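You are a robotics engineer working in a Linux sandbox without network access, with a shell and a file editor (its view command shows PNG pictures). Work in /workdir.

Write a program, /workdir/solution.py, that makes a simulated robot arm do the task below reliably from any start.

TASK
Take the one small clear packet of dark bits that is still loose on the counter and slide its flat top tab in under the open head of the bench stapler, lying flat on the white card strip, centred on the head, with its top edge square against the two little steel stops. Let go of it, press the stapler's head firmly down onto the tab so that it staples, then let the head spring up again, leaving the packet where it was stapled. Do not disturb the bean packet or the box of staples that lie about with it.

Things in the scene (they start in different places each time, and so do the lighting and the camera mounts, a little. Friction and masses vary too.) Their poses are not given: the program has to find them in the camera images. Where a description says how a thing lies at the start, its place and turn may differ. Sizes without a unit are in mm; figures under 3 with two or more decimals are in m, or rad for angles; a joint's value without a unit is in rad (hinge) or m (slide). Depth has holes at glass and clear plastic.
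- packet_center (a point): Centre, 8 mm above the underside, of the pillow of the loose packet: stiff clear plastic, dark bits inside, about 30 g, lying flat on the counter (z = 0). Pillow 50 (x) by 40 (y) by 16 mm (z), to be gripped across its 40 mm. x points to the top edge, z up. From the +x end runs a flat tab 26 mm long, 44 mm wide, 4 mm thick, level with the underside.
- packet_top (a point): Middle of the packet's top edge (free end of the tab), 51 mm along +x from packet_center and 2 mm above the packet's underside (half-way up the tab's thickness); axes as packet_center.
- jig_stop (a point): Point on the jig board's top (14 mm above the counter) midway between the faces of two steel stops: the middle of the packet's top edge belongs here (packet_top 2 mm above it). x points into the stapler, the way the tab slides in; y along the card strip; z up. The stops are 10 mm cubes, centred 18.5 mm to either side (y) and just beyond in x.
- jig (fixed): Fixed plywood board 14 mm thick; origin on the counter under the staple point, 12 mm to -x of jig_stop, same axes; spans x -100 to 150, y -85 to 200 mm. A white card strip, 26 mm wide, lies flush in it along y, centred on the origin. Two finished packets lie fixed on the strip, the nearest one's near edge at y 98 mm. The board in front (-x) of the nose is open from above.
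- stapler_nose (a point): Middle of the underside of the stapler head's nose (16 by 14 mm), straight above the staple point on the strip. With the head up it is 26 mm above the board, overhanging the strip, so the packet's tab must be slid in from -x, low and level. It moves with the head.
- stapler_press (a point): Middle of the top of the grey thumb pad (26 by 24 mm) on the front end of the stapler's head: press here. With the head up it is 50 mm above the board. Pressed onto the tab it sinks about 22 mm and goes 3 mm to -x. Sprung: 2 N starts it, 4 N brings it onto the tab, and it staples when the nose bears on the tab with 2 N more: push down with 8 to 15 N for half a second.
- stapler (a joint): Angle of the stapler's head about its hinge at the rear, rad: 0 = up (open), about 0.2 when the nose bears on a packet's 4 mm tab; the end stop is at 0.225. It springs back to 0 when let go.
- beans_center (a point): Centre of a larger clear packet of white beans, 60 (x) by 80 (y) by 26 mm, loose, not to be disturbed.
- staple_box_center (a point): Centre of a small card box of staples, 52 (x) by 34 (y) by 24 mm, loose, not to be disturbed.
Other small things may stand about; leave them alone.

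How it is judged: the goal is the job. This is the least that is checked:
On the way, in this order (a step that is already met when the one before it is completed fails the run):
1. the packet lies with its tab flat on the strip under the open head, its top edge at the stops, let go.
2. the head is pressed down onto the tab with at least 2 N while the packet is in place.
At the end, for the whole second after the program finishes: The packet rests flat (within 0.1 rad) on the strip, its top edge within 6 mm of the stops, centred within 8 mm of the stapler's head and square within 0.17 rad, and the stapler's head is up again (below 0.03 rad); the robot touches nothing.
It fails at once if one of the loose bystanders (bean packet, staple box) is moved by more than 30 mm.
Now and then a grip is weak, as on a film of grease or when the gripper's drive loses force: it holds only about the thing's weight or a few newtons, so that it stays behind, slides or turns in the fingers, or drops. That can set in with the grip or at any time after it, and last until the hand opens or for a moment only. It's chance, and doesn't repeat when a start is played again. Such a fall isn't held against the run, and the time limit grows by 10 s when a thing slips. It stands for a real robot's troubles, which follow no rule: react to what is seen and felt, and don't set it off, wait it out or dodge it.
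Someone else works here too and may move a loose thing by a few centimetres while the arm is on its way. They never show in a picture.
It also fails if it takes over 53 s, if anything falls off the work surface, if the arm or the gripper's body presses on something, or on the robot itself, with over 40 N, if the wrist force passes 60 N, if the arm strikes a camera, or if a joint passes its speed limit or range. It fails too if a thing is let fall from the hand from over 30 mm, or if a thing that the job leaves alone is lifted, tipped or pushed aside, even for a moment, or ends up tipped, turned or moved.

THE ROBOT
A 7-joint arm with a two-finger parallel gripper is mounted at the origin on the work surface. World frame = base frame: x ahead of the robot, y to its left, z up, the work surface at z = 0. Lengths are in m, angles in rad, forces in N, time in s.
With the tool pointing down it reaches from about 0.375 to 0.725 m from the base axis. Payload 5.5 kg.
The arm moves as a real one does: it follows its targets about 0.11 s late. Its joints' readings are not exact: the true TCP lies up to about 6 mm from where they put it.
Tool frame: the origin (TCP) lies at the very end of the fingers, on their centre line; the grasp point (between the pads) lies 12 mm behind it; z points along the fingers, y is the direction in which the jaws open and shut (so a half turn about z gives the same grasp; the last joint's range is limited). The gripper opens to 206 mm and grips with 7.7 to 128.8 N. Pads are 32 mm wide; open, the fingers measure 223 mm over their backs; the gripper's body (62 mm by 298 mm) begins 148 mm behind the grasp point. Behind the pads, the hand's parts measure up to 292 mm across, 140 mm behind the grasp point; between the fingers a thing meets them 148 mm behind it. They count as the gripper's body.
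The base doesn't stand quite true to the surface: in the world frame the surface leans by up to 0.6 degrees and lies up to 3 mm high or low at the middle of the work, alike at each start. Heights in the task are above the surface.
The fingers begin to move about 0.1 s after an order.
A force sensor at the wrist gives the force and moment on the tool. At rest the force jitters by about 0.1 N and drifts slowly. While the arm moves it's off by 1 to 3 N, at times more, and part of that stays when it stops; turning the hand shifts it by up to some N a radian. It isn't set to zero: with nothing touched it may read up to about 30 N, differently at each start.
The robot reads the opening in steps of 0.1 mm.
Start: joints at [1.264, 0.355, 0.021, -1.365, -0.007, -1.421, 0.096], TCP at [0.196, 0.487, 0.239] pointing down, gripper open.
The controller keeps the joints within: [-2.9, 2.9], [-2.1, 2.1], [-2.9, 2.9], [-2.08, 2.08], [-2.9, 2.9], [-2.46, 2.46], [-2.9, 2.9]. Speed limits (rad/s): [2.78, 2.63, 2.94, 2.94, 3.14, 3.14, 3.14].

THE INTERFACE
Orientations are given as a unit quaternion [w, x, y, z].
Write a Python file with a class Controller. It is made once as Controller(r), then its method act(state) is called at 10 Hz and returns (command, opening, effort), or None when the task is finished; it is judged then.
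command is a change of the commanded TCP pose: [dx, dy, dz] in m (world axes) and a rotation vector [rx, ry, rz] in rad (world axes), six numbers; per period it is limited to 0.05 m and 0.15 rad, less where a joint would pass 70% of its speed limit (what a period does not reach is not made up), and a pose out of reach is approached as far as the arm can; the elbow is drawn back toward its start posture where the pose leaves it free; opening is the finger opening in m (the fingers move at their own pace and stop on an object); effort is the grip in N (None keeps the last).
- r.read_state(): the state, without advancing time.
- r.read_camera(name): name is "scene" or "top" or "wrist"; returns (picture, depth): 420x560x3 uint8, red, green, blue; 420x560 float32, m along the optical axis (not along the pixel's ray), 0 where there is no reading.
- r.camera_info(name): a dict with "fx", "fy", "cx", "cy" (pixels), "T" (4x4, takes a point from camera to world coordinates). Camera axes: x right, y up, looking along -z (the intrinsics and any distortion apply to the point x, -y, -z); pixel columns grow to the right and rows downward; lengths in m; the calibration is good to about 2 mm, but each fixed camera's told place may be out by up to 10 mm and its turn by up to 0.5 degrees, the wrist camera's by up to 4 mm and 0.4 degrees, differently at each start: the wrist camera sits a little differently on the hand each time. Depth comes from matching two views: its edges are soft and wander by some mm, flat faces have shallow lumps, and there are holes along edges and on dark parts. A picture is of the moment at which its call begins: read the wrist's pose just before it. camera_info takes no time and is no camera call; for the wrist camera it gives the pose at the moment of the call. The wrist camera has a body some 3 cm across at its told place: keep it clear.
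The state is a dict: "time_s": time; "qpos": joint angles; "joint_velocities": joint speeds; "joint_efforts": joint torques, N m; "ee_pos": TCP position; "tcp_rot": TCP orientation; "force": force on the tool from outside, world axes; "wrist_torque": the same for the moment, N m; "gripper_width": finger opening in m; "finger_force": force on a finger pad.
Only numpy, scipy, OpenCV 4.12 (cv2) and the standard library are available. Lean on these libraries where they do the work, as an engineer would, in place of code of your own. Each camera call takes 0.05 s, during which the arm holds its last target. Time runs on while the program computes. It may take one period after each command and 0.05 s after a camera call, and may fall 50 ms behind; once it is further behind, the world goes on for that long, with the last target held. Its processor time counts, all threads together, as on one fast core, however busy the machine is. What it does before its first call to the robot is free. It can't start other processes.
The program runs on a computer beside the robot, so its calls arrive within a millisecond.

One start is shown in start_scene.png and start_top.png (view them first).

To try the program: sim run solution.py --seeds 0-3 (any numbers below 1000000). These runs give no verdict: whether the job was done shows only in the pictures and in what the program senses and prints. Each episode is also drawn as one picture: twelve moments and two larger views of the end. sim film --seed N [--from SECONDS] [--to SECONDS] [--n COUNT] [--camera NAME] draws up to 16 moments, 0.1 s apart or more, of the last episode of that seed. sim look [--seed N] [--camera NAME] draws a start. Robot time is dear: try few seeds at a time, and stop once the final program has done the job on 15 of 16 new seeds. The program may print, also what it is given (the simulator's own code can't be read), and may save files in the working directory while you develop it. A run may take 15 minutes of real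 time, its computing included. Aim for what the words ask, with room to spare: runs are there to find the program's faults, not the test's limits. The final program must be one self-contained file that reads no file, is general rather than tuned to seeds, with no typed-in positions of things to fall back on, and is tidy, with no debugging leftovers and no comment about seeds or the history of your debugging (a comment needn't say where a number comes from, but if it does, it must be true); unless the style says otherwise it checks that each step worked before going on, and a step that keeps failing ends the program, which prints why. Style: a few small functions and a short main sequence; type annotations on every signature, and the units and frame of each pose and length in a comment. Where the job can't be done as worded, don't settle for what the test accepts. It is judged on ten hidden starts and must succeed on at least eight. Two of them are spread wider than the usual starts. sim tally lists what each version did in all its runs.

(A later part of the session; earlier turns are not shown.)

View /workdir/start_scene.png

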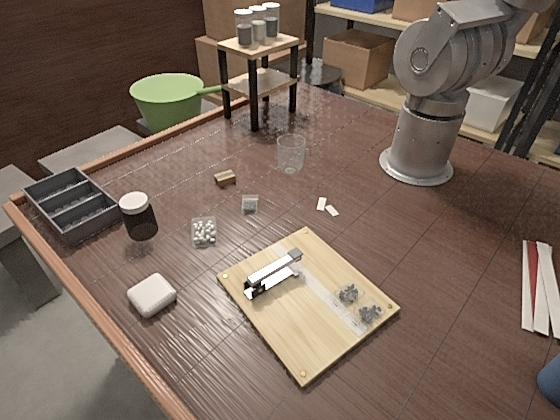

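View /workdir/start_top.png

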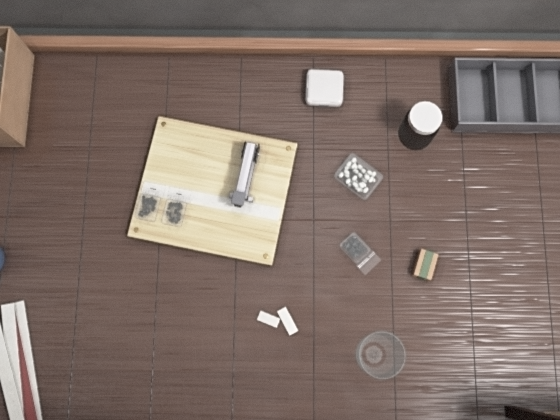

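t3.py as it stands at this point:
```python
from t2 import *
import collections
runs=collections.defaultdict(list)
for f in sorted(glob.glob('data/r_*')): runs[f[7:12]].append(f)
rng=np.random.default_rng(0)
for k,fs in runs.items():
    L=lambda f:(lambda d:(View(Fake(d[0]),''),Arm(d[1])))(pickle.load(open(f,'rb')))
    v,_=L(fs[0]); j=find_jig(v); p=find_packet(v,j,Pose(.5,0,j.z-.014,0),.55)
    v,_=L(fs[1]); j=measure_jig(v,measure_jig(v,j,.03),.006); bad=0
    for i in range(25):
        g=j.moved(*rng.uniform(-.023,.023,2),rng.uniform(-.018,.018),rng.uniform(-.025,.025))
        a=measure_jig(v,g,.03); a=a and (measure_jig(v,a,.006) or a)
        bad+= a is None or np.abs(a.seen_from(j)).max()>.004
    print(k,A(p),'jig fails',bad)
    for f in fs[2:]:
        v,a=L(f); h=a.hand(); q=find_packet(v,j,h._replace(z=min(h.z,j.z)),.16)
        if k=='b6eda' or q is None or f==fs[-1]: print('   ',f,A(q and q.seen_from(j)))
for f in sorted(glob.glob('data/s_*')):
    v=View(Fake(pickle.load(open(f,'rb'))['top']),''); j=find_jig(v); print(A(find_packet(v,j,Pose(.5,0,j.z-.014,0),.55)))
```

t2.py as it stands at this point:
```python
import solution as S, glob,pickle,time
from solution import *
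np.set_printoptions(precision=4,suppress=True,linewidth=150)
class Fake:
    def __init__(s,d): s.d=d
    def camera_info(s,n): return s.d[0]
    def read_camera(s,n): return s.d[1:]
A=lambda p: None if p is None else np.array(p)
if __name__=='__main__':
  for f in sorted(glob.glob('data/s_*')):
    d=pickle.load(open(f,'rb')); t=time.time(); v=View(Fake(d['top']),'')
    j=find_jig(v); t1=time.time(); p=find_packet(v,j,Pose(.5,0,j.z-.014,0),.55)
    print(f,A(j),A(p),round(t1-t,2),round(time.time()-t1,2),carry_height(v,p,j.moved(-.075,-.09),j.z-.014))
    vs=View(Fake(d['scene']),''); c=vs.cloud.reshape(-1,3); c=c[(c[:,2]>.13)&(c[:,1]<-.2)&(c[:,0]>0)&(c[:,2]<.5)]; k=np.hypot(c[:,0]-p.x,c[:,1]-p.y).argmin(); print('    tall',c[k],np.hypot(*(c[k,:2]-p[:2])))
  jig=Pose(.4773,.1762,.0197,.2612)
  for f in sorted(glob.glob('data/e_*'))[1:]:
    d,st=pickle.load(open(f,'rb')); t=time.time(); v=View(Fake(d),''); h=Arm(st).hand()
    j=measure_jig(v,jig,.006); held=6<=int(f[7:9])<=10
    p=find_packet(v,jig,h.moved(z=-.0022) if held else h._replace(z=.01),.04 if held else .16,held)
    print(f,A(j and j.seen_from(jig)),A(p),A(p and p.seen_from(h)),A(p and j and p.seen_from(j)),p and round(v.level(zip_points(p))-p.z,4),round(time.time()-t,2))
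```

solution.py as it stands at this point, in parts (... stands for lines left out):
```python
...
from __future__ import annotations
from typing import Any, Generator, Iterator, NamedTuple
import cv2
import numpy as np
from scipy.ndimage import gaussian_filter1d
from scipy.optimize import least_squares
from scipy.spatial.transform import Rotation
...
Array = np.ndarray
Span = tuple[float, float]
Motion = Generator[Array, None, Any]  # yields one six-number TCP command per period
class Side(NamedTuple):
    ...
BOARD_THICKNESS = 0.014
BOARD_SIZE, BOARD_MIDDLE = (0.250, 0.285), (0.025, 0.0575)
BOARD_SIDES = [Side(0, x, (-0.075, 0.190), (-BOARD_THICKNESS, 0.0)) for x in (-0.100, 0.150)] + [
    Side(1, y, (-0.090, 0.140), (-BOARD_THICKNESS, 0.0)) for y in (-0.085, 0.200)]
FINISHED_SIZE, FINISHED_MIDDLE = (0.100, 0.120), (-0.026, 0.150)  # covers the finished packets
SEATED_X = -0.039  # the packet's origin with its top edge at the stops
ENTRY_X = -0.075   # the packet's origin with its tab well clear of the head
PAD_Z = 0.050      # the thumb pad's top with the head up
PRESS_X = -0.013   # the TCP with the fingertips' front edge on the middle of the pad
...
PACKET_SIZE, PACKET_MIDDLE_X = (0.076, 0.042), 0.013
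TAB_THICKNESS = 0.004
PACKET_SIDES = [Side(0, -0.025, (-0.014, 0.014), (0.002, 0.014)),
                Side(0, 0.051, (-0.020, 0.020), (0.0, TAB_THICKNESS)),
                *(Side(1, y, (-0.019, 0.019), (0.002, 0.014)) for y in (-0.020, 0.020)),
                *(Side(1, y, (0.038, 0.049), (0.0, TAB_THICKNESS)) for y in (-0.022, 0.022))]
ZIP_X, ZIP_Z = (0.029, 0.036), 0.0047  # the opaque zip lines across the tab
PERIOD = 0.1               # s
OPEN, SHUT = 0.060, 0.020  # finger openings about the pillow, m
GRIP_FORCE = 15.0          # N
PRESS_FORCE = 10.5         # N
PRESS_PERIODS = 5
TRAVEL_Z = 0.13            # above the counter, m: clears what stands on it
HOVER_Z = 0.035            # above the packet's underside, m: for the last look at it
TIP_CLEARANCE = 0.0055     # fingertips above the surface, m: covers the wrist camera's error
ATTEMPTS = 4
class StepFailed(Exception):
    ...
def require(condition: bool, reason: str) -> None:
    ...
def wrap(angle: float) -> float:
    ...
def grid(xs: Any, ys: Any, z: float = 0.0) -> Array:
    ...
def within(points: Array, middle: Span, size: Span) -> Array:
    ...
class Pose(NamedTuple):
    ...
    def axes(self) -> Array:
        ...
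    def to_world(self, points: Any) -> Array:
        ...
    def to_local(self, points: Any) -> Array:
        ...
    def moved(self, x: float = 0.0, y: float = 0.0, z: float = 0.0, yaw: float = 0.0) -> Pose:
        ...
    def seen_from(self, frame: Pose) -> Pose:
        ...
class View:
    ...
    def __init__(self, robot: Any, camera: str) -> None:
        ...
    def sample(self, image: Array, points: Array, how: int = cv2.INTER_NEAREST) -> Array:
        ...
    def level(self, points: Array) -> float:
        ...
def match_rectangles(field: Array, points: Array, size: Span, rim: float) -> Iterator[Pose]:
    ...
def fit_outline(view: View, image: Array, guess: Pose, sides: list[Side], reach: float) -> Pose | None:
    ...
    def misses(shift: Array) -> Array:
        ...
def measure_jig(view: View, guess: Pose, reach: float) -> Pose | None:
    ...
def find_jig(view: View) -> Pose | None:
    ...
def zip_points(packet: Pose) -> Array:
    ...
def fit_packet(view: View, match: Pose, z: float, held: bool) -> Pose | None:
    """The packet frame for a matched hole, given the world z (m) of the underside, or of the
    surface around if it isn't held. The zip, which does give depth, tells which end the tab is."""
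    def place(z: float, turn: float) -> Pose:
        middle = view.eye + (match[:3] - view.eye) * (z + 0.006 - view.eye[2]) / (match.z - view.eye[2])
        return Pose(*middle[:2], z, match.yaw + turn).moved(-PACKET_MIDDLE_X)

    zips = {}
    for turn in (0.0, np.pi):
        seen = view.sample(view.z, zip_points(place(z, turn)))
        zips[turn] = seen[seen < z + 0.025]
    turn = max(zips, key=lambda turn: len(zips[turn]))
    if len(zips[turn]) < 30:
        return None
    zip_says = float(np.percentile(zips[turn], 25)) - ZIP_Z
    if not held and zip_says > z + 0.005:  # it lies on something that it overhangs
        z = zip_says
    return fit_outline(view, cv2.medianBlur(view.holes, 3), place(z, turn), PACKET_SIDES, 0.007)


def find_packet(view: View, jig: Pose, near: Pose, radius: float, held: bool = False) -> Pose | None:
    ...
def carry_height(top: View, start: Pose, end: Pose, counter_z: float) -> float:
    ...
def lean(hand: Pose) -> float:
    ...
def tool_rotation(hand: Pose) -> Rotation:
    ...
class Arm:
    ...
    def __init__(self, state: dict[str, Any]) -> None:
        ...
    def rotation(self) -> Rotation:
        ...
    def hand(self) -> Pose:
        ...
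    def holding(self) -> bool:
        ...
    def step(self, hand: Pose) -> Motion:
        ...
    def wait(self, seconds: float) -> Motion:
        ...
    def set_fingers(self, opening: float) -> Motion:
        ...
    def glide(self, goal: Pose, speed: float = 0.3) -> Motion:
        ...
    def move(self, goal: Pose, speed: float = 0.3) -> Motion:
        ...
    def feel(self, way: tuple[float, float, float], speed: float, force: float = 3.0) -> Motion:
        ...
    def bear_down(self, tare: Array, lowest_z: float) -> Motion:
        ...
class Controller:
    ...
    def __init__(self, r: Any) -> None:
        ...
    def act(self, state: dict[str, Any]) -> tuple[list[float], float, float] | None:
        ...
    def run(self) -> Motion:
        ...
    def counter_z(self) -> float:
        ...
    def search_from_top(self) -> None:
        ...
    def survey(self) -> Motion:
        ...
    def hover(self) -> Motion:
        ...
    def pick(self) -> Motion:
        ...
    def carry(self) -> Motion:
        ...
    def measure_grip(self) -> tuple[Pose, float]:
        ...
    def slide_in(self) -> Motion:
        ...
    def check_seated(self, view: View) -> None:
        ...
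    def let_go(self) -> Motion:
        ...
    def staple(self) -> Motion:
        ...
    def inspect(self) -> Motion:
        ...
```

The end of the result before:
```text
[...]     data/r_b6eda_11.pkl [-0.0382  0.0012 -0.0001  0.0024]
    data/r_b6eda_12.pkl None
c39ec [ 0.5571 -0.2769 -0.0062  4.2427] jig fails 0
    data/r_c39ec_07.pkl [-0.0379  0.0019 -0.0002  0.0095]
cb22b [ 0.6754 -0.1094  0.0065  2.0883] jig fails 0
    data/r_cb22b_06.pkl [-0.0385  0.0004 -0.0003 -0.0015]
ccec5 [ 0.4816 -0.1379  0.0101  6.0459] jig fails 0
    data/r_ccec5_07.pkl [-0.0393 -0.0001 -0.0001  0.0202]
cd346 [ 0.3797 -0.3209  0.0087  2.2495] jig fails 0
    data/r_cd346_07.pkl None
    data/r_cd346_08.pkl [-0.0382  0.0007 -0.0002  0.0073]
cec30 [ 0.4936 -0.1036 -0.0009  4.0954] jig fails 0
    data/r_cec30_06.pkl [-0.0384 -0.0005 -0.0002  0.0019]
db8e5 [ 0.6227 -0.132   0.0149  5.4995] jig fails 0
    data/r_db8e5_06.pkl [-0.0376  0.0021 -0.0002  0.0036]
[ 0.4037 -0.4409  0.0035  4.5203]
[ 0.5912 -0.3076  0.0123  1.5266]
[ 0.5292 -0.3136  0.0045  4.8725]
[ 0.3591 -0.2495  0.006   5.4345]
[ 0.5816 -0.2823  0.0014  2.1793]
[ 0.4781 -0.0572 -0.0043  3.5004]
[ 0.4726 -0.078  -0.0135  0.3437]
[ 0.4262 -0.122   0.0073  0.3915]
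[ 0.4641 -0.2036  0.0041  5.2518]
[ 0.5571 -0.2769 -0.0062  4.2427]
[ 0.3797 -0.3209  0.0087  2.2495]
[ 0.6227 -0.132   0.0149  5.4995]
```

```bash
cd /workdir; python3 - <<'E'
s=open('solution.py').read()
a=s.index("    zips = {}\n"); b=s.index("    return fit_outline(view, cv2.medianBlur")
s=s[:a]+'''    turns = (0.0, np.pi)
    rises = np.array([view.sample(view.z, zip_points(place(z, turn))).ravel() - z for turn in turns])
    seen, hidden = np.mean(rises < 0.025, axis=1), np.mean(rises >= 0.025, axis=1)
    evidence = seen + 0.15 * hidden  # under the stapler's head little of the zip shows
    end = int(evidence.argmax())
    if evidence[end] < 0.06:
        return None
    lift = float(np.nanmedian(rises[end])) - ZIP_Z
    if not held and not hidden[end] and lift > 0.005:  # it overhangs what it lies on
        z += lift
'''+s[b:].replace("place(z, turn), PACKET_SIDES","place(z, turns[end]), PACKET_SIDES",1)
open('solution.py','w').write(s)
E
python3 t3.py; python3 t2.py | grep e_ | cut -c1-170
```

```bash
cd /workdir; cat solution.py; awk 'length>110' solution.py
```

```text
01376 [ 0.4037 -0.4409  0.0035  4.5203] jig fails 0
    data/r_01376_06.pkl [-0.0377  0.0002 -0.0001 -0.001 ]
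2ab71 [ 0.5912 -0.3076  0.0123  1.5266] jig fails 0
    data/r_2ab71_10.pkl [-0.0374  0.0004 -0.0001  0.0021]
59e26 [ 0.5292 -0.3136  0.0045  4.8725] jig fails 0
    data/r_59e26_07.pkl [-0.0373  0.0012 -0.0002 -0.0033]
71d01 [ 0.3591 -0.2495  0.006   5.4345] jig fails 0
    data/r_71d01_09.pkl [-0.0384  0.0014 -0.0001  0.0051]
b6eda [ 0.4641 -0.2036  0.0041  5.2518] jig fails 1
    data/r_b6eda_02.pkl [-0.0406 -0.2996 -0.016  -0.8959]
    data/r_b6eda_03.pkl [-0.0408 -0.2995 -0.0159 -0.8922]
    data/r_b6eda_04.pkl [-0.0733 -0.0721 -0.0023 -0.0182]
    data/r_b6eda_05.pkl [-0.0773 -0.0652 -0.0008 -0.0191]
    data/r_b6eda_06.pkl [-0.0724 -0.0722 -0.0007 -0.0225]
    data/r_b6eda_07.pkl [-0.0725 -0.0719 -0.0007 -0.0222]
    data/r_b6eda_08.pkl [-0.0728 -0.0045  0.0179 -0.0023]
    data/r_b6eda_09.pkl [-0.0718 -0.0036 -0.0007  0.0009]
    data/r_b6eda_10.pkl [-0.0741 -0.003   0.007   0.0054]
    data/r_b6eda_11.pkl [-0.0382  0.0012 -0.0001  0.0024]
    data/r_b6eda_12.pkl [-0.0375  0.0008 -0.0002 -0.0045]
c39ec [ 0.5571 -0.2769 -0.0062  4.2427] jig fails 0
    data/r_c39ec_07.pkl [-0.0379  0.0019 -0.0002  0.0095]
cb22b [ 0.6754 -0.1094  0.0065  2.0883] jig fails 0
    data/r_cb22b_06.pkl [-0.0385  0.0004 -0.0003 -0.0015]
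ccec5 [ 0.4816 -0.1379  0.0101  6.0459] jig fails 0
    data/r_ccec5_07.pkl [-0.0393 -0.0001 -0.0001  0.0202]
cd346 [ 0.3797 -0.3209  0.0087  2.2495] jig fails 0
    data/r_cd346_08.pkl [-0.0382  0.0007 -0.0002  0.0073]
cec30 [ 0.4936 -0.1036 -0.0009  4.0954] jig fails 0
    data/r_cec30_06.pkl [-0.0384 -0.0005 -0.0002  0.0019]
db8e5 [ 0.6227 -0.132   0.0149  5.4995] jig fails 0
    data/r_db8e5_06.pkl [-0.0376  0.0021 -0.0002  0.0036]
[ 0.4037 -0.4409  0.0035  4.5203]
[ 0.5912 -0.3076  0.0123  1.5266]
[ 0.5292 -0.3136  0.0045  4.8725]
[ 0.3591 -0.2495  0.006   5.4345]
[ 0.5816 -0.2823  0.0014  2.1793]
[ 0.4781 -0.0572 -0.0043  3.5004]
[ 0.4726 -0.078  -0.0135  0.3437]
[ 0.4262 -0.122   0.0073  0.3915]
[ 0.4641 -0.2036  0.0041  5.2518]
[ 0.5571 -0.2769 -0.0062  4.2427]
[ 0.3797 -0.3209  0.0087  2.2495]
[ 0.6227 -0.132   0.0149  5.4995]
data/e_01_jig.pkl [ 0.0007  0.     -0.0005  0.0002] None None None None 0.04
data/e_02_hover.pkl [ 0.0018  0.0022 -0.0012 -0.0255] [ 0.4892 -0.075   0.0037  3.4916] [-0.0041  0.0212 -0.1329 -0.0045] [-0.0489 -0.2493 -0.0148 -3.0273] 0.0044 0.05
data/e_03_low.pkl None [ 0.489  -0.0751  0.0035  3.4871] [ 0.0016  0.0008 -0.041  -0.0043] None 0.0048 0.05
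data/e_04_lower.pkl None [ 0.4892 -0.075   0.0036  3.4921] [-0.0007  0.0001 -0.0108  0.0021] None 0.0047 0.04
data/e_05_grip.pkl None [ 0.488  -0.0749  0.0037  3.4971] [ 0.0011  0.0002 -0.0022  0.0068] None 0.0048 0.05
data/e_06_lift.pkl [ 0.0051  0.0045 -0.0013  0.0048] [ 0.4885 -0.076   0.1048  3.4929] [ 0.0011  0.0003 -0.0022  0.0044] [-0.0606 -0.2508  0.0864 -3.0563] 0.0046 0.04
data/e_07_over.pkl [ 0.0008 -0.0002 -0.0004  0.0001] None None None None 0.03
data/e_08_front.pkl [ 0.0013  0.0003 -0.0005  0.0021] [0.4052 0.157  0.0275 0.2637] [ 0.0007  0.0005 -0.0022  0.0014] [-0.0759 -0.      0.0083  0.0004] 0.0047 0.03
data/e_09_near.pkl [ 0.0013  0.0005 -0.0004  0.0012] [0.4332 0.1629 0.0201 0.2624] [ 0.001   0.0003 -0.0022  0.0056] [-0.0473 -0.0019  0.0008 -0.    ] 0.0475 0.03
data/e_10_in.pkl [ 0.0014  0.0004 -0.0005  0.002 ] [0.4408 0.1667 0.0195 0.2701] [ 0.0009  0.0001 -0.0022  0.0093] [-0.0392 -0.      0.0003  0.0068] 0.0491 0.03
data/e_11_rel.pkl [ 0.0014  0.0003 -0.0004  0.0021] [0.4408 0.167  0.019  0.2673] [-0.0003  0.0003 -0.0032  0.0061] [-0.0391  0.0003 -0.0003  0.004 ] 0.0496 0.05
data/e_12_up.pkl [ 0.0013 -0.0002 -0.0004  0.0014] [0.4406 0.1669 0.019  0.2661] [-0.002  -0.0006 -0.0731  0.0051] [-0.0391  0.0007 -0.0003  0.0035] 0.0498 0.05
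data/e_13_pad.pkl [-0.0002  0.0001 -0.0003 -0.0032] None None None None 0.04
data/e_14_pressed.pkl [-0.0003  0.0002 -0.0003 -0.0022] None None None None 0.04
data/e_15_end.pkl [-0.0001  0.0001 -0.0004 -0.0028] None None None None 0.04
```

```text
"""Slide the loose packet's tab under the bench stapler and staple it.

The top camera finds the jig and the packet roughly; the wrist camera measures both before each
step that needs them; the stops, the board and the stapler's thumb pad are then found by touch.
Clear plastic gives no depth, so the packet is recognised by the shape of its hole in the depth.

Units: m, rad, N, s. Frames, all with z up:
  world   the robot's base frame
  jig     on the board's top at the staple point, x into the stapler
  packet  on the underside below the pillow's centre, x toward the tab
  hand    at the TCP, x toward the wrist camera's side, jaws along y
"""
from __future__ import annotations

from typing import Any, Generator, Iterator, NamedTuple

import cv2
import numpy as np
from scipy.ndimage import gaussian_filter1d
from scipy.optimize import least_squares
from scipy.spatial.transform import Rotation

cv2.setNumThreads(1)

Array = np.ndarray
Span = tuple[float, float]
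Motion = Generator[Array, None, Any]  # yields one six-number TCP command per period


class Side(NamedTuple):
    """An upright face of a thing, in m in the thing's own frame."""
    axis: int    # 0: faces along x, 1: along y
    at: float    # its place on that axis; it faces away from the origin
    along: Span  # the stretch of it that is measured, on the other axis
    z: Span      # its lower and upper edge


# The jig, in m in the jig frame.
BOARD_THICKNESS = 0.014
BOARD_SIZE, BOARD_MIDDLE = (0.250, 0.285), (0.025, 0.0575)
BOARD_SIDES = [Side(0, x, (-0.075, 0.190), (-BOARD_THICKNESS, 0.0)) for x in (-0.100, 0.150)] + [
    Side(1, y, (-0.090, 0.140), (-BOARD_THICKNESS, 0.0)) for y in (-0.085, 0.200)]
FINISHED_SIZE, FINISHED_MIDDLE = (0.100, 0.120), (-0.026, 0.150)  # covers the finished packets
SEATED_X = -0.039  # the packet's origin with its top edge at the stops
ENTRY_X = -0.075   # the packet's origin with its tab well clear of the head
PAD_Z = 0.050      # the thumb pad's top with the head up
PRESS_X = -0.013   # the TCP with the fingertips' front edge on the middle of the pad

# The packet, in m in the packet frame.
PACKET_SIZE, PACKET_MIDDLE_X = (0.076, 0.042), 0.013
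TAB_THICKNESS = 0.004
PACKET_SIDES = [Side(0, -0.025, (-0.014, 0.014), (0.002, 0.014)),
                Side(0, 0.051, (-0.020, 0.020), (0.0, TAB_THICKNESS)),
                *(Side(1, y, (-0.019, 0.019), (0.002, 0.014)) for y in (-0.020, 0.020)),
                *(Side(1, y, (0.038, 0.049), (0.0, TAB_THICKNESS)) for y in (-0.022, 0.022))]
ZIP_X, ZIP_Z = (0.029, 0.036), 0.0047  # the opaque zip lines across the tab

PERIOD = 0.1               # s
OPEN, SHUT = 0.060, 0.020  # finger openings about the pillow, m
GRIP_FORCE = 15.0          # N
PRESS_FORCE = 10.5         # N
PRESS_PERIODS = 5
TRAVEL_Z = 0.13            # above the counter, m: clears what stands on it
HOVER_Z = 0.035            # above the packet's underside, m: for the last look at it
TIP_CLEARANCE = 0.0055     # fingertips above the surface, m: covers the wrist camera's error
ATTEMPTS = 4


class StepFailed(Exception):
    """A step's check was not met."""


def require(condition: bool, reason: str) -> None:
    if not condition:
        raise StepFailed(reason)


def wrap(angle: float) -> float:
    return (angle + np.pi) % (2 * np.pi) - np.pi


def grid(xs: Any, ys: Any, z: float = 0.0) -> Array:
    """The points (x, y, z) for all xs and ys, shaped (len(xs), len(ys), 3)."""
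    x, y = np.meshgrid(xs, ys, indexing="ij")
    return np.dstack([x, y, np.full(x.shape, z)])


def within(points: Array, middle: Span, size: Span) -> Array:
    """Which points lie over the rectangle with that middle and size (m, the points' frame)."""
    return (np.abs(points[..., :2] - middle) < np.divide(size, 2)).all(-1)


class Pose(NamedTuple):
    """A level frame: origin in m, turn about z in rad; in the world unless stated otherwise."""
    x: float
    y: float
    z: float
    yaw: float

    def axes(self) -> Array:
        c, s = np.cos(self.yaw), np.sin(self.yaw)
        return np.array([[c, -s, 0.0], [s, c, 0.0], [0.0, 0.0, 1.0]])

    def to_world(self, points: Any) -> Array:
        return np.asarray(points) @ self.axes().T + self[:3]

    def to_local(self, points: Any) -> Array:
        return (np.asarray(points) - self[:3]) @ self.axes()

    def moved(self, x: float = 0.0, y: float = 0.0, z: float = 0.0, yaw: float = 0.0) -> Pose:
        """This frame shifted and turned in its own axes."""
        return Pose(*self.to_world([x, y, z]), self.yaw + yaw)

    def seen_from(self, frame: Pose) -> Pose:
        """This frame's pose in the given frame."""
        return Pose(*frame.to_local(self[:3]), wrap(self.yaw - frame.yaw))


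# ---------------------------------------------------------------------------------- seeing

class View:
    """One camera's picture and depth. Points are in m in the world frame."""

    def __init__(self, robot: Any, camera: str) -> None:
        info = robot.camera_info(camera)
        picture, depth = robot.read_camera(camera)
        self.focal = np.array([info["fx"], -info["fy"]])
        self.centre = np.array([info["cx"], info["cy"]])
        self.axes, self.eye = info["T"][:3, :3], info["T"][:3, 3]
        self.grey = cv2.cvtColor(picture, cv2.COLOR_RGB2GRAY).astype(np.float32) / 255
        self.holes = (depth == 0).astype(np.float32)
        pixels = np.dstack(np.indices(depth.shape)[::-1])
        rays = (pixels - self.centre) / self.focal @ self.axes[:, :2].T - self.axes[:, 2]
        self.cloud = self.eye + rays * np.where(depth > 0, depth, np.nan)[..., None]
        self.z = self.cloud[..., 2].astype(np.float32)  # NaN in holes

    def sample(self, image: Array, points: Array, how: int = cv2.INTER_NEAREST) -> Array:
        """The image's values where a 2-D array of points is seen; NaN outside the picture."""
        local = (points - self.eye) @ self.axes
        pixels = self.centre + self.focal * local[..., :2] / -local[..., 2:]
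        return cv2.remap(image, pixels.astype(np.float32), None, how, borderValue=np.nan)

    def level(self, points: Array) -> float:
        """World z of what is seen in the points' direction; NaN if there is no depth there."""
        z = self.sample(self.z, points)
        return float(np.nanmedian(z)) if np.isfinite(z).any() else np.nan


def match_rectangles(field: Array, points: Array, size: Span, rim: float) -> Iterator[Pose]:
    """Centres of rectangles (size, m) with field +1 inside and -1 on a rim (m) around, best first.

    The field is given at a grid of world points. Each yaw is open by a half turn.
    """
    cell = points[1, 0, 0] - points[0, 0, 0]
    half = int((np.hypot(*size) / 2 + rim) / cell)
    offsets = grid(*[np.arange(-half, half + 1) * cell] * 2)
    yaws = np.linspace(0, np.pi, 24, endpoint=False)
    padded = np.pad(field, half).astype(np.float32)
    scores = []
    for yaw in yaws:
        beyond = (np.abs(Pose(0, 0, 0, yaw).to_local(offsets)[..., :2]) - np.divide(size, 2)).max(2)
        inside, around = beyond < 0, (beyond >= 0) & (beyond < rim)
        template = (inside / inside.sum() - around / around.sum()) / 2
        scores.append(cv2.matchTemplate(padded, template.astype(np.float32), cv2.TM_CCORR))
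    scores = np.array(scores)
    best = scores.max(0)
    for _ in range(6):
        i, j = np.unravel_index(best.argmax(), best.shape)
        if best[i, j] < 0.45:
            return
        yield Pose(*points[i, j], yaws[scores[:, i, j].argmax()])
        best[np.linalg.norm(points - points[i, j], axis=2) < min(size)] = 0


def fit_outline(view: View, image: Array, guess: Pose, sides: list[Side], reach: float) -> Pose | None:
    """Fit x, y and yaw so that the sides lie where the image falls off, within reach (m) of the
    guess. Stretches hidden by something taller are left out. None if the outline doesn't fit."""
    eye = guess.to_local(view.eye)
    marks, normals = [], []
    for side in sides:
        normal = np.eye(3)[side.axis] * np.sign(side.at)
        mark = np.zeros((24, 3))
        mark[:, side.axis], mark[:, 1 - side.axis] = side.at, np.linspace(*side.along, len(mark))
        mark[:, 2] = side.z[0] if eye @ normal > abs(side.at) else side.z[1]
        marks.append(mark)
        normals.append(np.tile(normal, (len(mark), 1)))
    marks, normals = np.vstack(marks), np.vstack(normals)

    steps = np.arange(-reach, reach, 0.00025)
    lines = guess.to_world(marks[:, None] + steps[:, None] * normals[:, None])
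    profiles = view.sample(image, lines, cv2.INTER_LINEAR)
    falls = -gaussian_filter1d(profiles, 4, axis=1, order=1, mode="nearest")
    visible = np.isfinite(profiles).all(1) & ~(view.sample(view.z, lines) > guess.z + 0.02).any(1)
    used = visible & (falls.max(1) > 0.004)
    if min(np.abs(normals[used, :2]).sum(0)) < 8:
        return None
    edges = lines[used, falls[used].argmax(1)]

    def misses(shift: Array) -> Array:
        pose = guess.moved(shift[0], shift[1], 0.0, shift[2])
        return ((pose.to_local(edges) - marks[used]) * normals[used]).sum(1)

    fit = least_squares(misses, np.zeros(3), loss="soft_l1", f_scale=0.0007, x_scale=[1, 1, 20])
    if np.sum(np.abs(fit.fun) < 0.003) < 0.65 * visible.sum():
        return None
    return guess.moved(fit.x[0], fit.x[1], 0.0, fit.x[2])


def measure_jig(view: View, guess: Pose, reach: float) -> Pose | None:
    """The jig frame from the board's top and its bright outline, within reach (m) of the guess."""
    top = guess.to_world(grid(np.linspace(-0.08, 0.06, 40), np.linspace(-0.07, 0.09, 40)))
    z = view.sample(view.z, top)
    z = z[np.abs(z - guess.z) < 0.025]
    if len(z) < 100:
        return None
    return fit_outline(view, view.grey, guess._replace(z=float(np.median(z))), BOARD_SIDES, reach)


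def find_jig(view: View) -> Pose | None:
    """The jig frame from a view of the whole counter: a raised board with the stapler on it."""
    seen = view.cloud[::6, ::6].reshape(-1, 3)
    seen = seen[np.abs(seen[:, 2]) < 0.035]
    terms = np.c_[seen[:, :2], np.ones(len(seen))]
    counter = least_squares(lambda plane: terms @ plane - seen[:, 2], [0, 0, np.median(seen[:, 2])],
                            loss="cauchy", f_scale=0.002).x
    points = grid(np.arange(0.1, 1.0, 0.007), np.arange(-0.7, 0.7, 0.007))
    points[..., 2] = points[..., :2] @ counter[:2] + counter[2] + BOARD_THICKNESS
    rise = view.sample(view.z, points) - points[..., 2]
    field = np.where(rise < 0.012, np.clip(1 + 2 * rise / BOARD_THICKNESS, -1, 1), 0)
    spine = grid(np.linspace(0.0, 0.09, 20), [0.0], 0.04)
    for board in match_rectangles(field, points, BOARD_SIZE, 0.025):
        for turn in (0.0, np.pi):
            jig = board.moved(yaw=turn).moved(-BOARD_MIDDLE[0], -BOARD_MIDDLE[1])
            jig = measure_jig(view, jig, 0.022)
            if jig is not None and view.level(jig.to_world(spine)) > jig.z + 0.02:
                return jig
    return None


def zip_points(packet: Pose) -> Array:
    return packet.to_world(grid(np.linspace(*ZIP_X, 15), np.linspace(-0.019, 0.019, 30), ZIP_Z))


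def fit_packet(view: View, match: Pose, z: float, held: bool) -> Pose | None:
    """The packet frame for a matched hole, given the world z (m) of the underside, or of the
    surface around if it isn't held. The zip, which does give depth, tells which end the tab is."""
    def place(z: float, turn: float) -> Pose:
        middle = view.eye + (match[:3] - view.eye) * (z + 0.006 - view.eye[2]) / (match.z - view.eye[2])
        return Pose(*middle[:2], z, match.yaw + turn).moved(-PACKET_MIDDLE_X)

    turns = (0.0, np.pi)
    rises = np.array([view.sample(view.z, zip_points(place(z, turn))).ravel() - z for turn in turns])
    seen, hidden = np.mean(rises < 0.025, axis=1), np.mean(rises >= 0.025, axis=1)
    evidence = seen + 0.15 * hidden  # under the stapler's head little of the zip shows
    end = int(evidence.argmax())
    if evidence[end] < 0.06:
        return None
    lift = float(np.nanmedian(rises[end])) - ZIP_Z
    if not held and not hidden[end] and lift > 0.005:  # it overhangs what it lies on
        z += lift
    return fit_outline(view, cv2.medianBlur(view.holes, 3), place(z, turns[end]), PACKET_SIDES, 0.007)


def find_packet(view: View, jig: Pose, near: Pose, radius: float, held: bool = False) -> Pose | None:
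    """The loose packet's frame within radius (m) of near; if held, it is at near's height."""
    span = np.arange(-radius - 0.05, radius + 0.05, 0.0025 if radius < 0.3 else 0.0035)
    points = grid(near.x + span, near.y + span, near.z + 0.006)
    field = np.nan_to_num(2 * view.sample(view.holes, points) - 1)
    field[view.sample(view.z, points) > near.z + 0.035] = 0
    field[within(jig.to_local(points), FINISHED_MIDDLE, FINISHED_SIZE)] = -1
    patch = grid(np.linspace(-0.05, 0.05, 40), np.linspace(-0.03, 0.03, 30))
    for match in match_rectangles(field, points, PACKET_SIZE, 0.006):
        around = view.sample(view.z, match.to_world(patch))
        around = around[np.abs(around - near.z) < 0.03]
        if len(around) > 50:
            packet = fit_packet(view, match, near.z if held else float(np.median(around)), held)
            if packet is not None:
                return packet
    return None


def carry_height(top: View, start: Pose, end: Pose, counter_z: float) -> float:
    """Height above the counter (m) for the packet's underside on the straight way from start to
    end. What gives no depth is taken to be tall, unless it is rectangular like a packet."""
    way = Pose(start.x, start.y, counter_z, np.arctan2(end.y - start.y, end.x - start.x))
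    length = np.hypot(end.x - start.x, end.y - start.y)
    lane = grid(np.arange(-0.08, length + 0.06, 0.003), np.arange(-0.08, 0.08, 0.003))
    unseen = cv2.morphologyEx(top.holes, cv2.MORPH_CLOSE, np.ones((3, 3)))
    unseen = cv2.morphologyEx(unseen, cv2.MORPH_OPEN, np.ones((5, 5)))
    for contour in cv2.findContours(unseen.astype(np.uint8), cv2.RETR_EXTERNAL, cv2.CHAIN_APPROX_SIMPLE)[0]:
        if cv2.contourArea(contour) > 0.85 * np.prod(cv2.minAreaRect(contour)[1]):
            cv2.drawContours(unseen, [contour], 0, 0, cv2.FILLED)
    if top.sample(unseen, way.to_world(lane)).any():
        return TRAVEL_Z
    seen = way.to_local(top.cloud[::2, ::2].reshape(-1, 3))
    beside = np.hypot(seen[:, 0] - np.clip(seen[:, 0], 0, length), seen[:, 1]) < 0.075
    return float(np.clip(seen[beside, 2].max(initial=0.0) + 0.02, 0.05, TRAVEL_Z))


# ---------------------------------------------------------------------------------- moving

def lean(hand: Pose) -> float:
    """How far (rad) the hand leans away from the base, where the elbow can't fold any further."""
    return max(0.0, 0.415 - np.hypot(hand.x, hand.y)) / 0.47


def tool_rotation(hand: Pose) -> Rotation:
    """World orientation of the tool, fingers down."""
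    bearing = np.arctan2(hand.y, hand.x)
    tilt = Rotation.from_rotvec(lean(hand) * np.array([-np.sin(bearing), np.cos(bearing), 0.0]))
    return tilt * Rotation.from_euler("xz", [np.pi, hand.yaw])


class Arm:
    """Motions of the hand frame. Each is a generator of one command per period."""

    def __init__(self, state: dict[str, Any]) -> None:
        self.state = state
        self.opening = OPEN
        self.target, self.target_rotation = self.hand(), self.rotation()

    def rotation(self) -> Rotation:
        return Rotation.from_quat(self.state["tcp_rot"], scalar_first=True)

    def hand(self) -> Pose:
        """The hand frame as the joints tell it."""
        forward = self.rotation().apply([1.0, 0.0, 0.0])
        return Pose(*self.state["ee_pos"], np.arctan2(forward[1], forward[0]))

    def holding(self) -> bool:
        return self.opening == SHUT and 0.034 < self.state["gripper_width"] < 0.050

    def step(self, hand: Pose) -> Motion:
        rotation = tool_rotation(hand)
        command = np.r_[np.subtract(hand[:3], self.target[:3]),
                        (rotation * self.target_rotation.inv()).as_rotvec()]
        self.target, self.target_rotation = hand, rotation
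        yield command

    def wait(self, seconds: float) -> Motion:
        for _ in range(round(seconds / PERIOD)):
            yield np.zeros(6)

    def set_fingers(self, opening: float) -> Motion:
        self.opening = opening
        yield from self.wait(0.4)

    def glide(self, goal: Pose, speed: float = 0.3) -> Motion:
        """A smooth straight move, at most speed (m/s). It ends early if the packet is lost."""
        bearing = np.arctan2(goal.y, goal.x)
        yaw = self.target.yaw + wrap(goal.yaw - self.target.yaw)
        if abs(yaw - bearing) > np.pi + 0.08:  # the hand can't turn on through facing the base
            yaw = bearing + wrap(yaw - bearing)
        start, end = np.array(self.target), np.array(goal._replace(yaw=yaw))
        seconds = np.pi / 2 * max(np.linalg.norm((end - start)[:3]) / speed, abs(end[3] - start[3]) / 1.4)
        for phase in np.linspace(0, np.pi, max(4, int(seconds / PERIOD) + 2))[1:]:
            yield from self.step(Pose(*(start + (end - start) * (1 - np.cos(phase)) / 2)))
            require(self.opening != SHUT or self.holding(), "the packet slipped out of the fingers")

    def move(self, goal: Pose, speed: float = 0.3) -> Motion:
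        """Glide to the goal, come to rest, and make up for what the arm didn't follow."""
        for _ in range(3):
            yield from self.glide(goal, speed)
            yield from self.wait(0.3)
            if (np.linalg.norm(self.state["ee_pos"] - goal[:3]) < 0.005
                    and (self.rotation() * self.target_rotation.inv()).magnitude() < 0.02):
                return
            yield from self.wait(0.4)
            lag = wrap(self.hand().yaw - self.target.yaw)
            self.target = self.hand()._replace(yaw=self.target.yaw + lag)
            self.target_rotation = self.rotation()
        raise StepFailed("the arm can't reach its goal")

    def feel(self, way: tuple[float, float, float], speed: float, force: float = 3.0) -> Motion:
        """Creep along way (m, hand frame) at speed (m/s) until something resists with force (N) or
        touches an empty finger. Returns the hand frame at the touch, None if there was none."""
        start, tare = self.target, self.state["force"]
        distance = np.linalg.norm(way)
        direction = start.axes() @ way / distance
        for travel in np.arange(1, distance / (speed * PERIOD) + 2) * speed * PERIOD:
            yield from self.step(start.moved(*np.multiply(way, min(1.0, travel / distance))))
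            if ((tare - self.state["force"]) @ direction > force
                    or self.opening != SHUT and self.state["finger_force"] > 0.5):
                return self.target._replace(z=self.hand().z)
        return None

    def bear_down(self, tare: Array, lowest_z: float) -> Motion:
        """Push down toward PRESS_FORCE over the tare (N, world), no lower than lowest_z (m, world).
        It never eases off: the joints stick when reversed under load, which adds to the force.
        Returns whether nearly that force was held for PRESS_PERIODS."""
        held = 0
        while self.target.z > lowest_z:
            shortfall = PRESS_FORCE - (self.state["force"] - tare)[2]
            held = held + 1 if shortfall < 2.0 else 0
            if held > PRESS_PERIODS:
                return True
            yield from self.step(self.target.moved(z=-2e-5 * max(0.0, shortfall)))  # m per N
        return False


# ---------------------------------------------------------------------------------- the job

class Controller:
    jig: Pose          # jig frame, latest measurement
    packet: Pose       # packet frame, where it was last known to be
    grip_z: float      # TCP above the held packet's underside, m
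    grip_y: float      # the fingers' centre line in the hand frame as the wrist camera sees it, m

    def __init__(self, r: Any) -> None:
        self.robot = r
        self.arm = Arm(r.read_state())
        self.home = self.arm.target  # leaves the top camera a free view
        self.job = self.run()

    def act(self, state: dict[str, Any]) -> tuple[list[float], float, float] | None:
        self.arm.state = state
        try:
            command = next(self.job, None)
        except StepFailed as failure:
            print(f"Gave up: {failure}.")
            return None
        return None if command is None else (command.tolist(), self.arm.opening, GRIP_FORCE)

    def run(self) -> Motion:
        yield from self.survey()
        for attempt in range(1, ATTEMPTS + 1):
            try:
                yield from self.pick()
                yield from self.carry()
                yield from self.slide_in()
                self.check_seated(View(self.robot, "wrist"))
                break
            except StepFailed as failure:
                require(attempt < ATTEMPTS, f"{failure}, at the last of {ATTEMPTS} attempts")
                print(f"Trying again: {failure}.")
                yield from self.let_go()
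        yield from self.staple()
        yield from self.inspect()
        print("Stapled.")

    def counter_z(self) -> float:
        return self.jig.z - BOARD_THICKNESS

    def search_from_top(self) -> None:
        """Find the jig and the packet anywhere in reach. The arm must be at home."""
        self.top = View(self.robot, "top")
        jig = find_jig(self.top)
        require(jig is not None, "the top camera doesn't show the jig")
        self.top_counter_z = jig.z - BOARD_THICKNESS
        packet = find_packet(self.top, jig, Pose(0.5, 0.0, self.top_counter_z, 0.0), 0.55)
        require(packet is not None, "the top camera doesn't show the packet")
        self.jig, self.packet = jig, packet

    def survey(self) -> Motion:
        """Find the things from above, then measure the jig with the wrist camera in passing."""
        self.search_from_top()
        yield from self.arm.move(self.jig.moved(SEATED_X, 0.0, TRAVEL_Z))
        view = View(self.robot, "wrist")
        jig = measure_jig(view, self.jig, 0.03)
        require(jig is not None, "the wrist camera doesn't show the jig")
        self.jig = measure_jig(view, jig, 0.006) or jig

    def hover(self) -> Motion:
        """Close in on the packet, looking again at each stop since it may have been moved."""
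        arm = self.arm
        close = arm.target.z < self.packet.z + HOVER_Z + 0.001
        for _ in range(7):
            yield from arm.move(self.packet.moved(z=HOVER_Z if close else TRAVEL_Z))
            packet = find_packet(View(self.robot, "wrist"), self.jig, self.packet, 0.16)
            if packet is None and not close:
                yield from arm.glide(arm.target._replace(z=self.home.z))
                yield from arm.move(self.home)
                yield from self.survey()
                continue
            shift, turn = np.inf, np.inf
            if packet is not None:
                off, self.packet = packet.seen_from(self.packet), packet
                shift, turn = np.hypot(off.x, off.y), abs(off.yaw)
            if close and shift < 0.005 and turn < 0.08:
                return
            was_close, close = close, shift < 0.025 and turn < 0.3
            if was_close and not close:
                yield from arm.glide(arm.target._replace(z=self.packet.z + TRAVEL_Z))
        raise StepFailed("the packet isn't seen to lie still")

    def pick(self) -> Motion:
        """Lower the open fingers either side of the pillow, just clear of the surface, and grip."""
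        arm = self.arm
        yield from self.hover()
        tips = self.jig.to_local(self.packet.to_world(grid([-0.017, 0.017], [-0.04, 0.04])))
        ground = self.packet.z
        if within(tips, BOARD_MIDDLE, BOARD_SIZE).any():
            ground = max(ground, self.jig.z)
        yield from arm.move(self.packet._replace(z=ground + TIP_CLEARANCE + 0.04 * lean(self.packet)), 0.05)
        yield from arm.set_fingers(SHUT)
        require(arm.holding(), "the fingers didn't close on the pillow")
        self.grip_z = arm.hand().z - self.packet.z

    def carry(self) -> Motion:
        """Bring the packet in front of the stapler, 6 mm above the board, tab first."""
        arm = self.arm
        entry = self.jig.moved(ENTRY_X, 0.0, self.grip_z + 0.006)
        on_jig = self.packet.seen_from(self.jig)
        if -0.09 < on_jig.x < -0.03 and abs(on_jig.y) < 0.03 and abs(on_jig.yaw) < 0.5:
            yield from arm.glide(arm.target._replace(z=entry.z), 0.05)  # the tab may be under the head
        else:
            beside = entry.moved(y=np.clip(on_jig.y, -0.06, 0.0))
            z = self.counter_z() + self.grip_z + carry_height(self.top, self.packet, beside, self.top_counter_z)
            for stop in (arm.target, beside, entry):
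                yield from arm.glide(stop._replace(z=z), 0.25)
        yield from arm.move(entry, 0.1)

    def measure_grip(self) -> tuple[Pose, float]:
        """The held packet's frame in the hand frame, and how far (m) its zip has sunk."""
        view, hand = View(self.robot, "wrist"), self.arm.hand()
        self.jig = measure_jig(view, self.jig, 0.006) or self.jig
        packet = find_packet(view, self.jig, hand.moved(z=-self.grip_z), 0.04, held=True)
        require(packet is not None, "the packet isn't seen in the fingers")
        grip, sag = packet.seen_from(hand), packet.z + ZIP_Z - view.level(zip_points(packet))
        require(-0.003 < sag < 0.005 and abs(grip.x) < 0.008 and abs(grip.yaw) < 0.15,
                "the packet has shifted in the fingers")
        return grip, sag

    def slide_in(self) -> Motion:
        """Slide the tab in just above the board until it meets the stops, set it down, let go.
        A weak grip gives way unfelt, so it is the look afterwards that tells if this worked."""
        arm = self.arm
        grip, sag = self.measure_grip()
        self.grip_y = grip.y
        clearance = 0.002 + max(1.5 * sag, -0.75 * sag)  # one end of a tilted packet hangs lower
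        short = self.jig.moved(SEATED_X - 0.004, 0.0, clearance, -grip.yaw)
        yield from arm.move(short.moved(-grip.x, -grip.y, self.grip_z), 0.06)
        yield from arm.feel((0.009, 0.0, 0.0), 0.005, 2.5)
        yield from arm.feel((0.0, 0.0, -clearance - 0.001), 0.003, 6.0)
        yield from arm.set_fingers(OPEN)

    def check_seated(self, view: View) -> None:
        """The packet must be seen at the stops, centred and square."""
        self.jig = measure_jig(view, self.jig, 0.006) or self.jig
        seat = self.jig.moved(SEATED_X)
        packet = find_packet(view, self.jig, seat, 0.04)
        require(packet is not None, "the packet isn't seen under the stapler")
        off = packet.seen_from(seat)
        require(abs(off.x) < 0.0025 and abs(off.y) < 0.004 and abs(off.yaw) < 0.06,
                f"the packet lies {off.x * 1e3:.1f}, {off.y * 1e3:.1f} mm and {off.yaw:.2f} rad off its seat")

    def let_go(self) -> Motion:
        """After a failed step: set the packet down on the board if it is still held, and open the fingers."""
        arm = self.arm
        if arm.opening == SHUT:
            yield from arm.wait(0.3)
            if arm.holding():
                gap = arm.target.z - self.grip_z - self.jig.z
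                yield from arm.feel((0.0, 0.0, -max(gap, 0.001)), 0.005)
            yield from arm.set_fingers(OPEN)
        hand = arm.target
        self.packet = hand._replace(z=min(hand.z, self.jig.z))
        yield from arm.glide(hand._replace(z=max(hand.z, self.packet.z + HOVER_Z)))

    def staple(self) -> Motion:
        """Press the thumb pad with the shut fingertips, then rise to let the head up."""
        arm = self.arm
        above = self.jig.moved(PRESS_X, -self.grip_y, PAD_Z + 0.008)
        yield from arm.glide(arm.target._replace(z=above.z + 0.005), 0.15)
        yield from arm.set_fingers(0.002)
        for _ in range(2):
            yield from arm.move(above, 0.1)
            tare = arm.state["force"]
            touch = yield from arm.feel((0.0, 0.0, -0.016), 0.008)
            require(touch is not None, "the fingers didn't meet the thumb pad")
            yield from arm.glide(touch.moved(x=-0.0025, z=-0.0175), 0.03)
            pressed = yield from arm.bear_down(tare, touch.z - 0.027)
            yield from arm.glide(above.moved(z=0.005), 0.06)
            if pressed:
                return
        raise StepFailed("the stapler didn't take the pressing force")

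    def inspect(self) -> Motion:
        """Stand off and see that the head is up and the packet still seated."""
        self.arm.opening = OPEN
        yield from self.arm.move(self.jig.moved(SEATED_X, 0.0, PAD_Z + 0.025), 0.15)
        view = View(self.robot, "wrist")
        self.check_seated(view)
        pad = self.jig.to_world(grid(*[np.linspace(-0.006, 0.006, 10)] * 2, PAD_Z))
        require(view.level(pad) > self.jig.z + PAD_Z - 0.003, "the stapler's head didn't spring up")
            z = self.counter_z() + self.grip_z + carry_height(self.top, self.packet, beside, self.top_counter_z)
```

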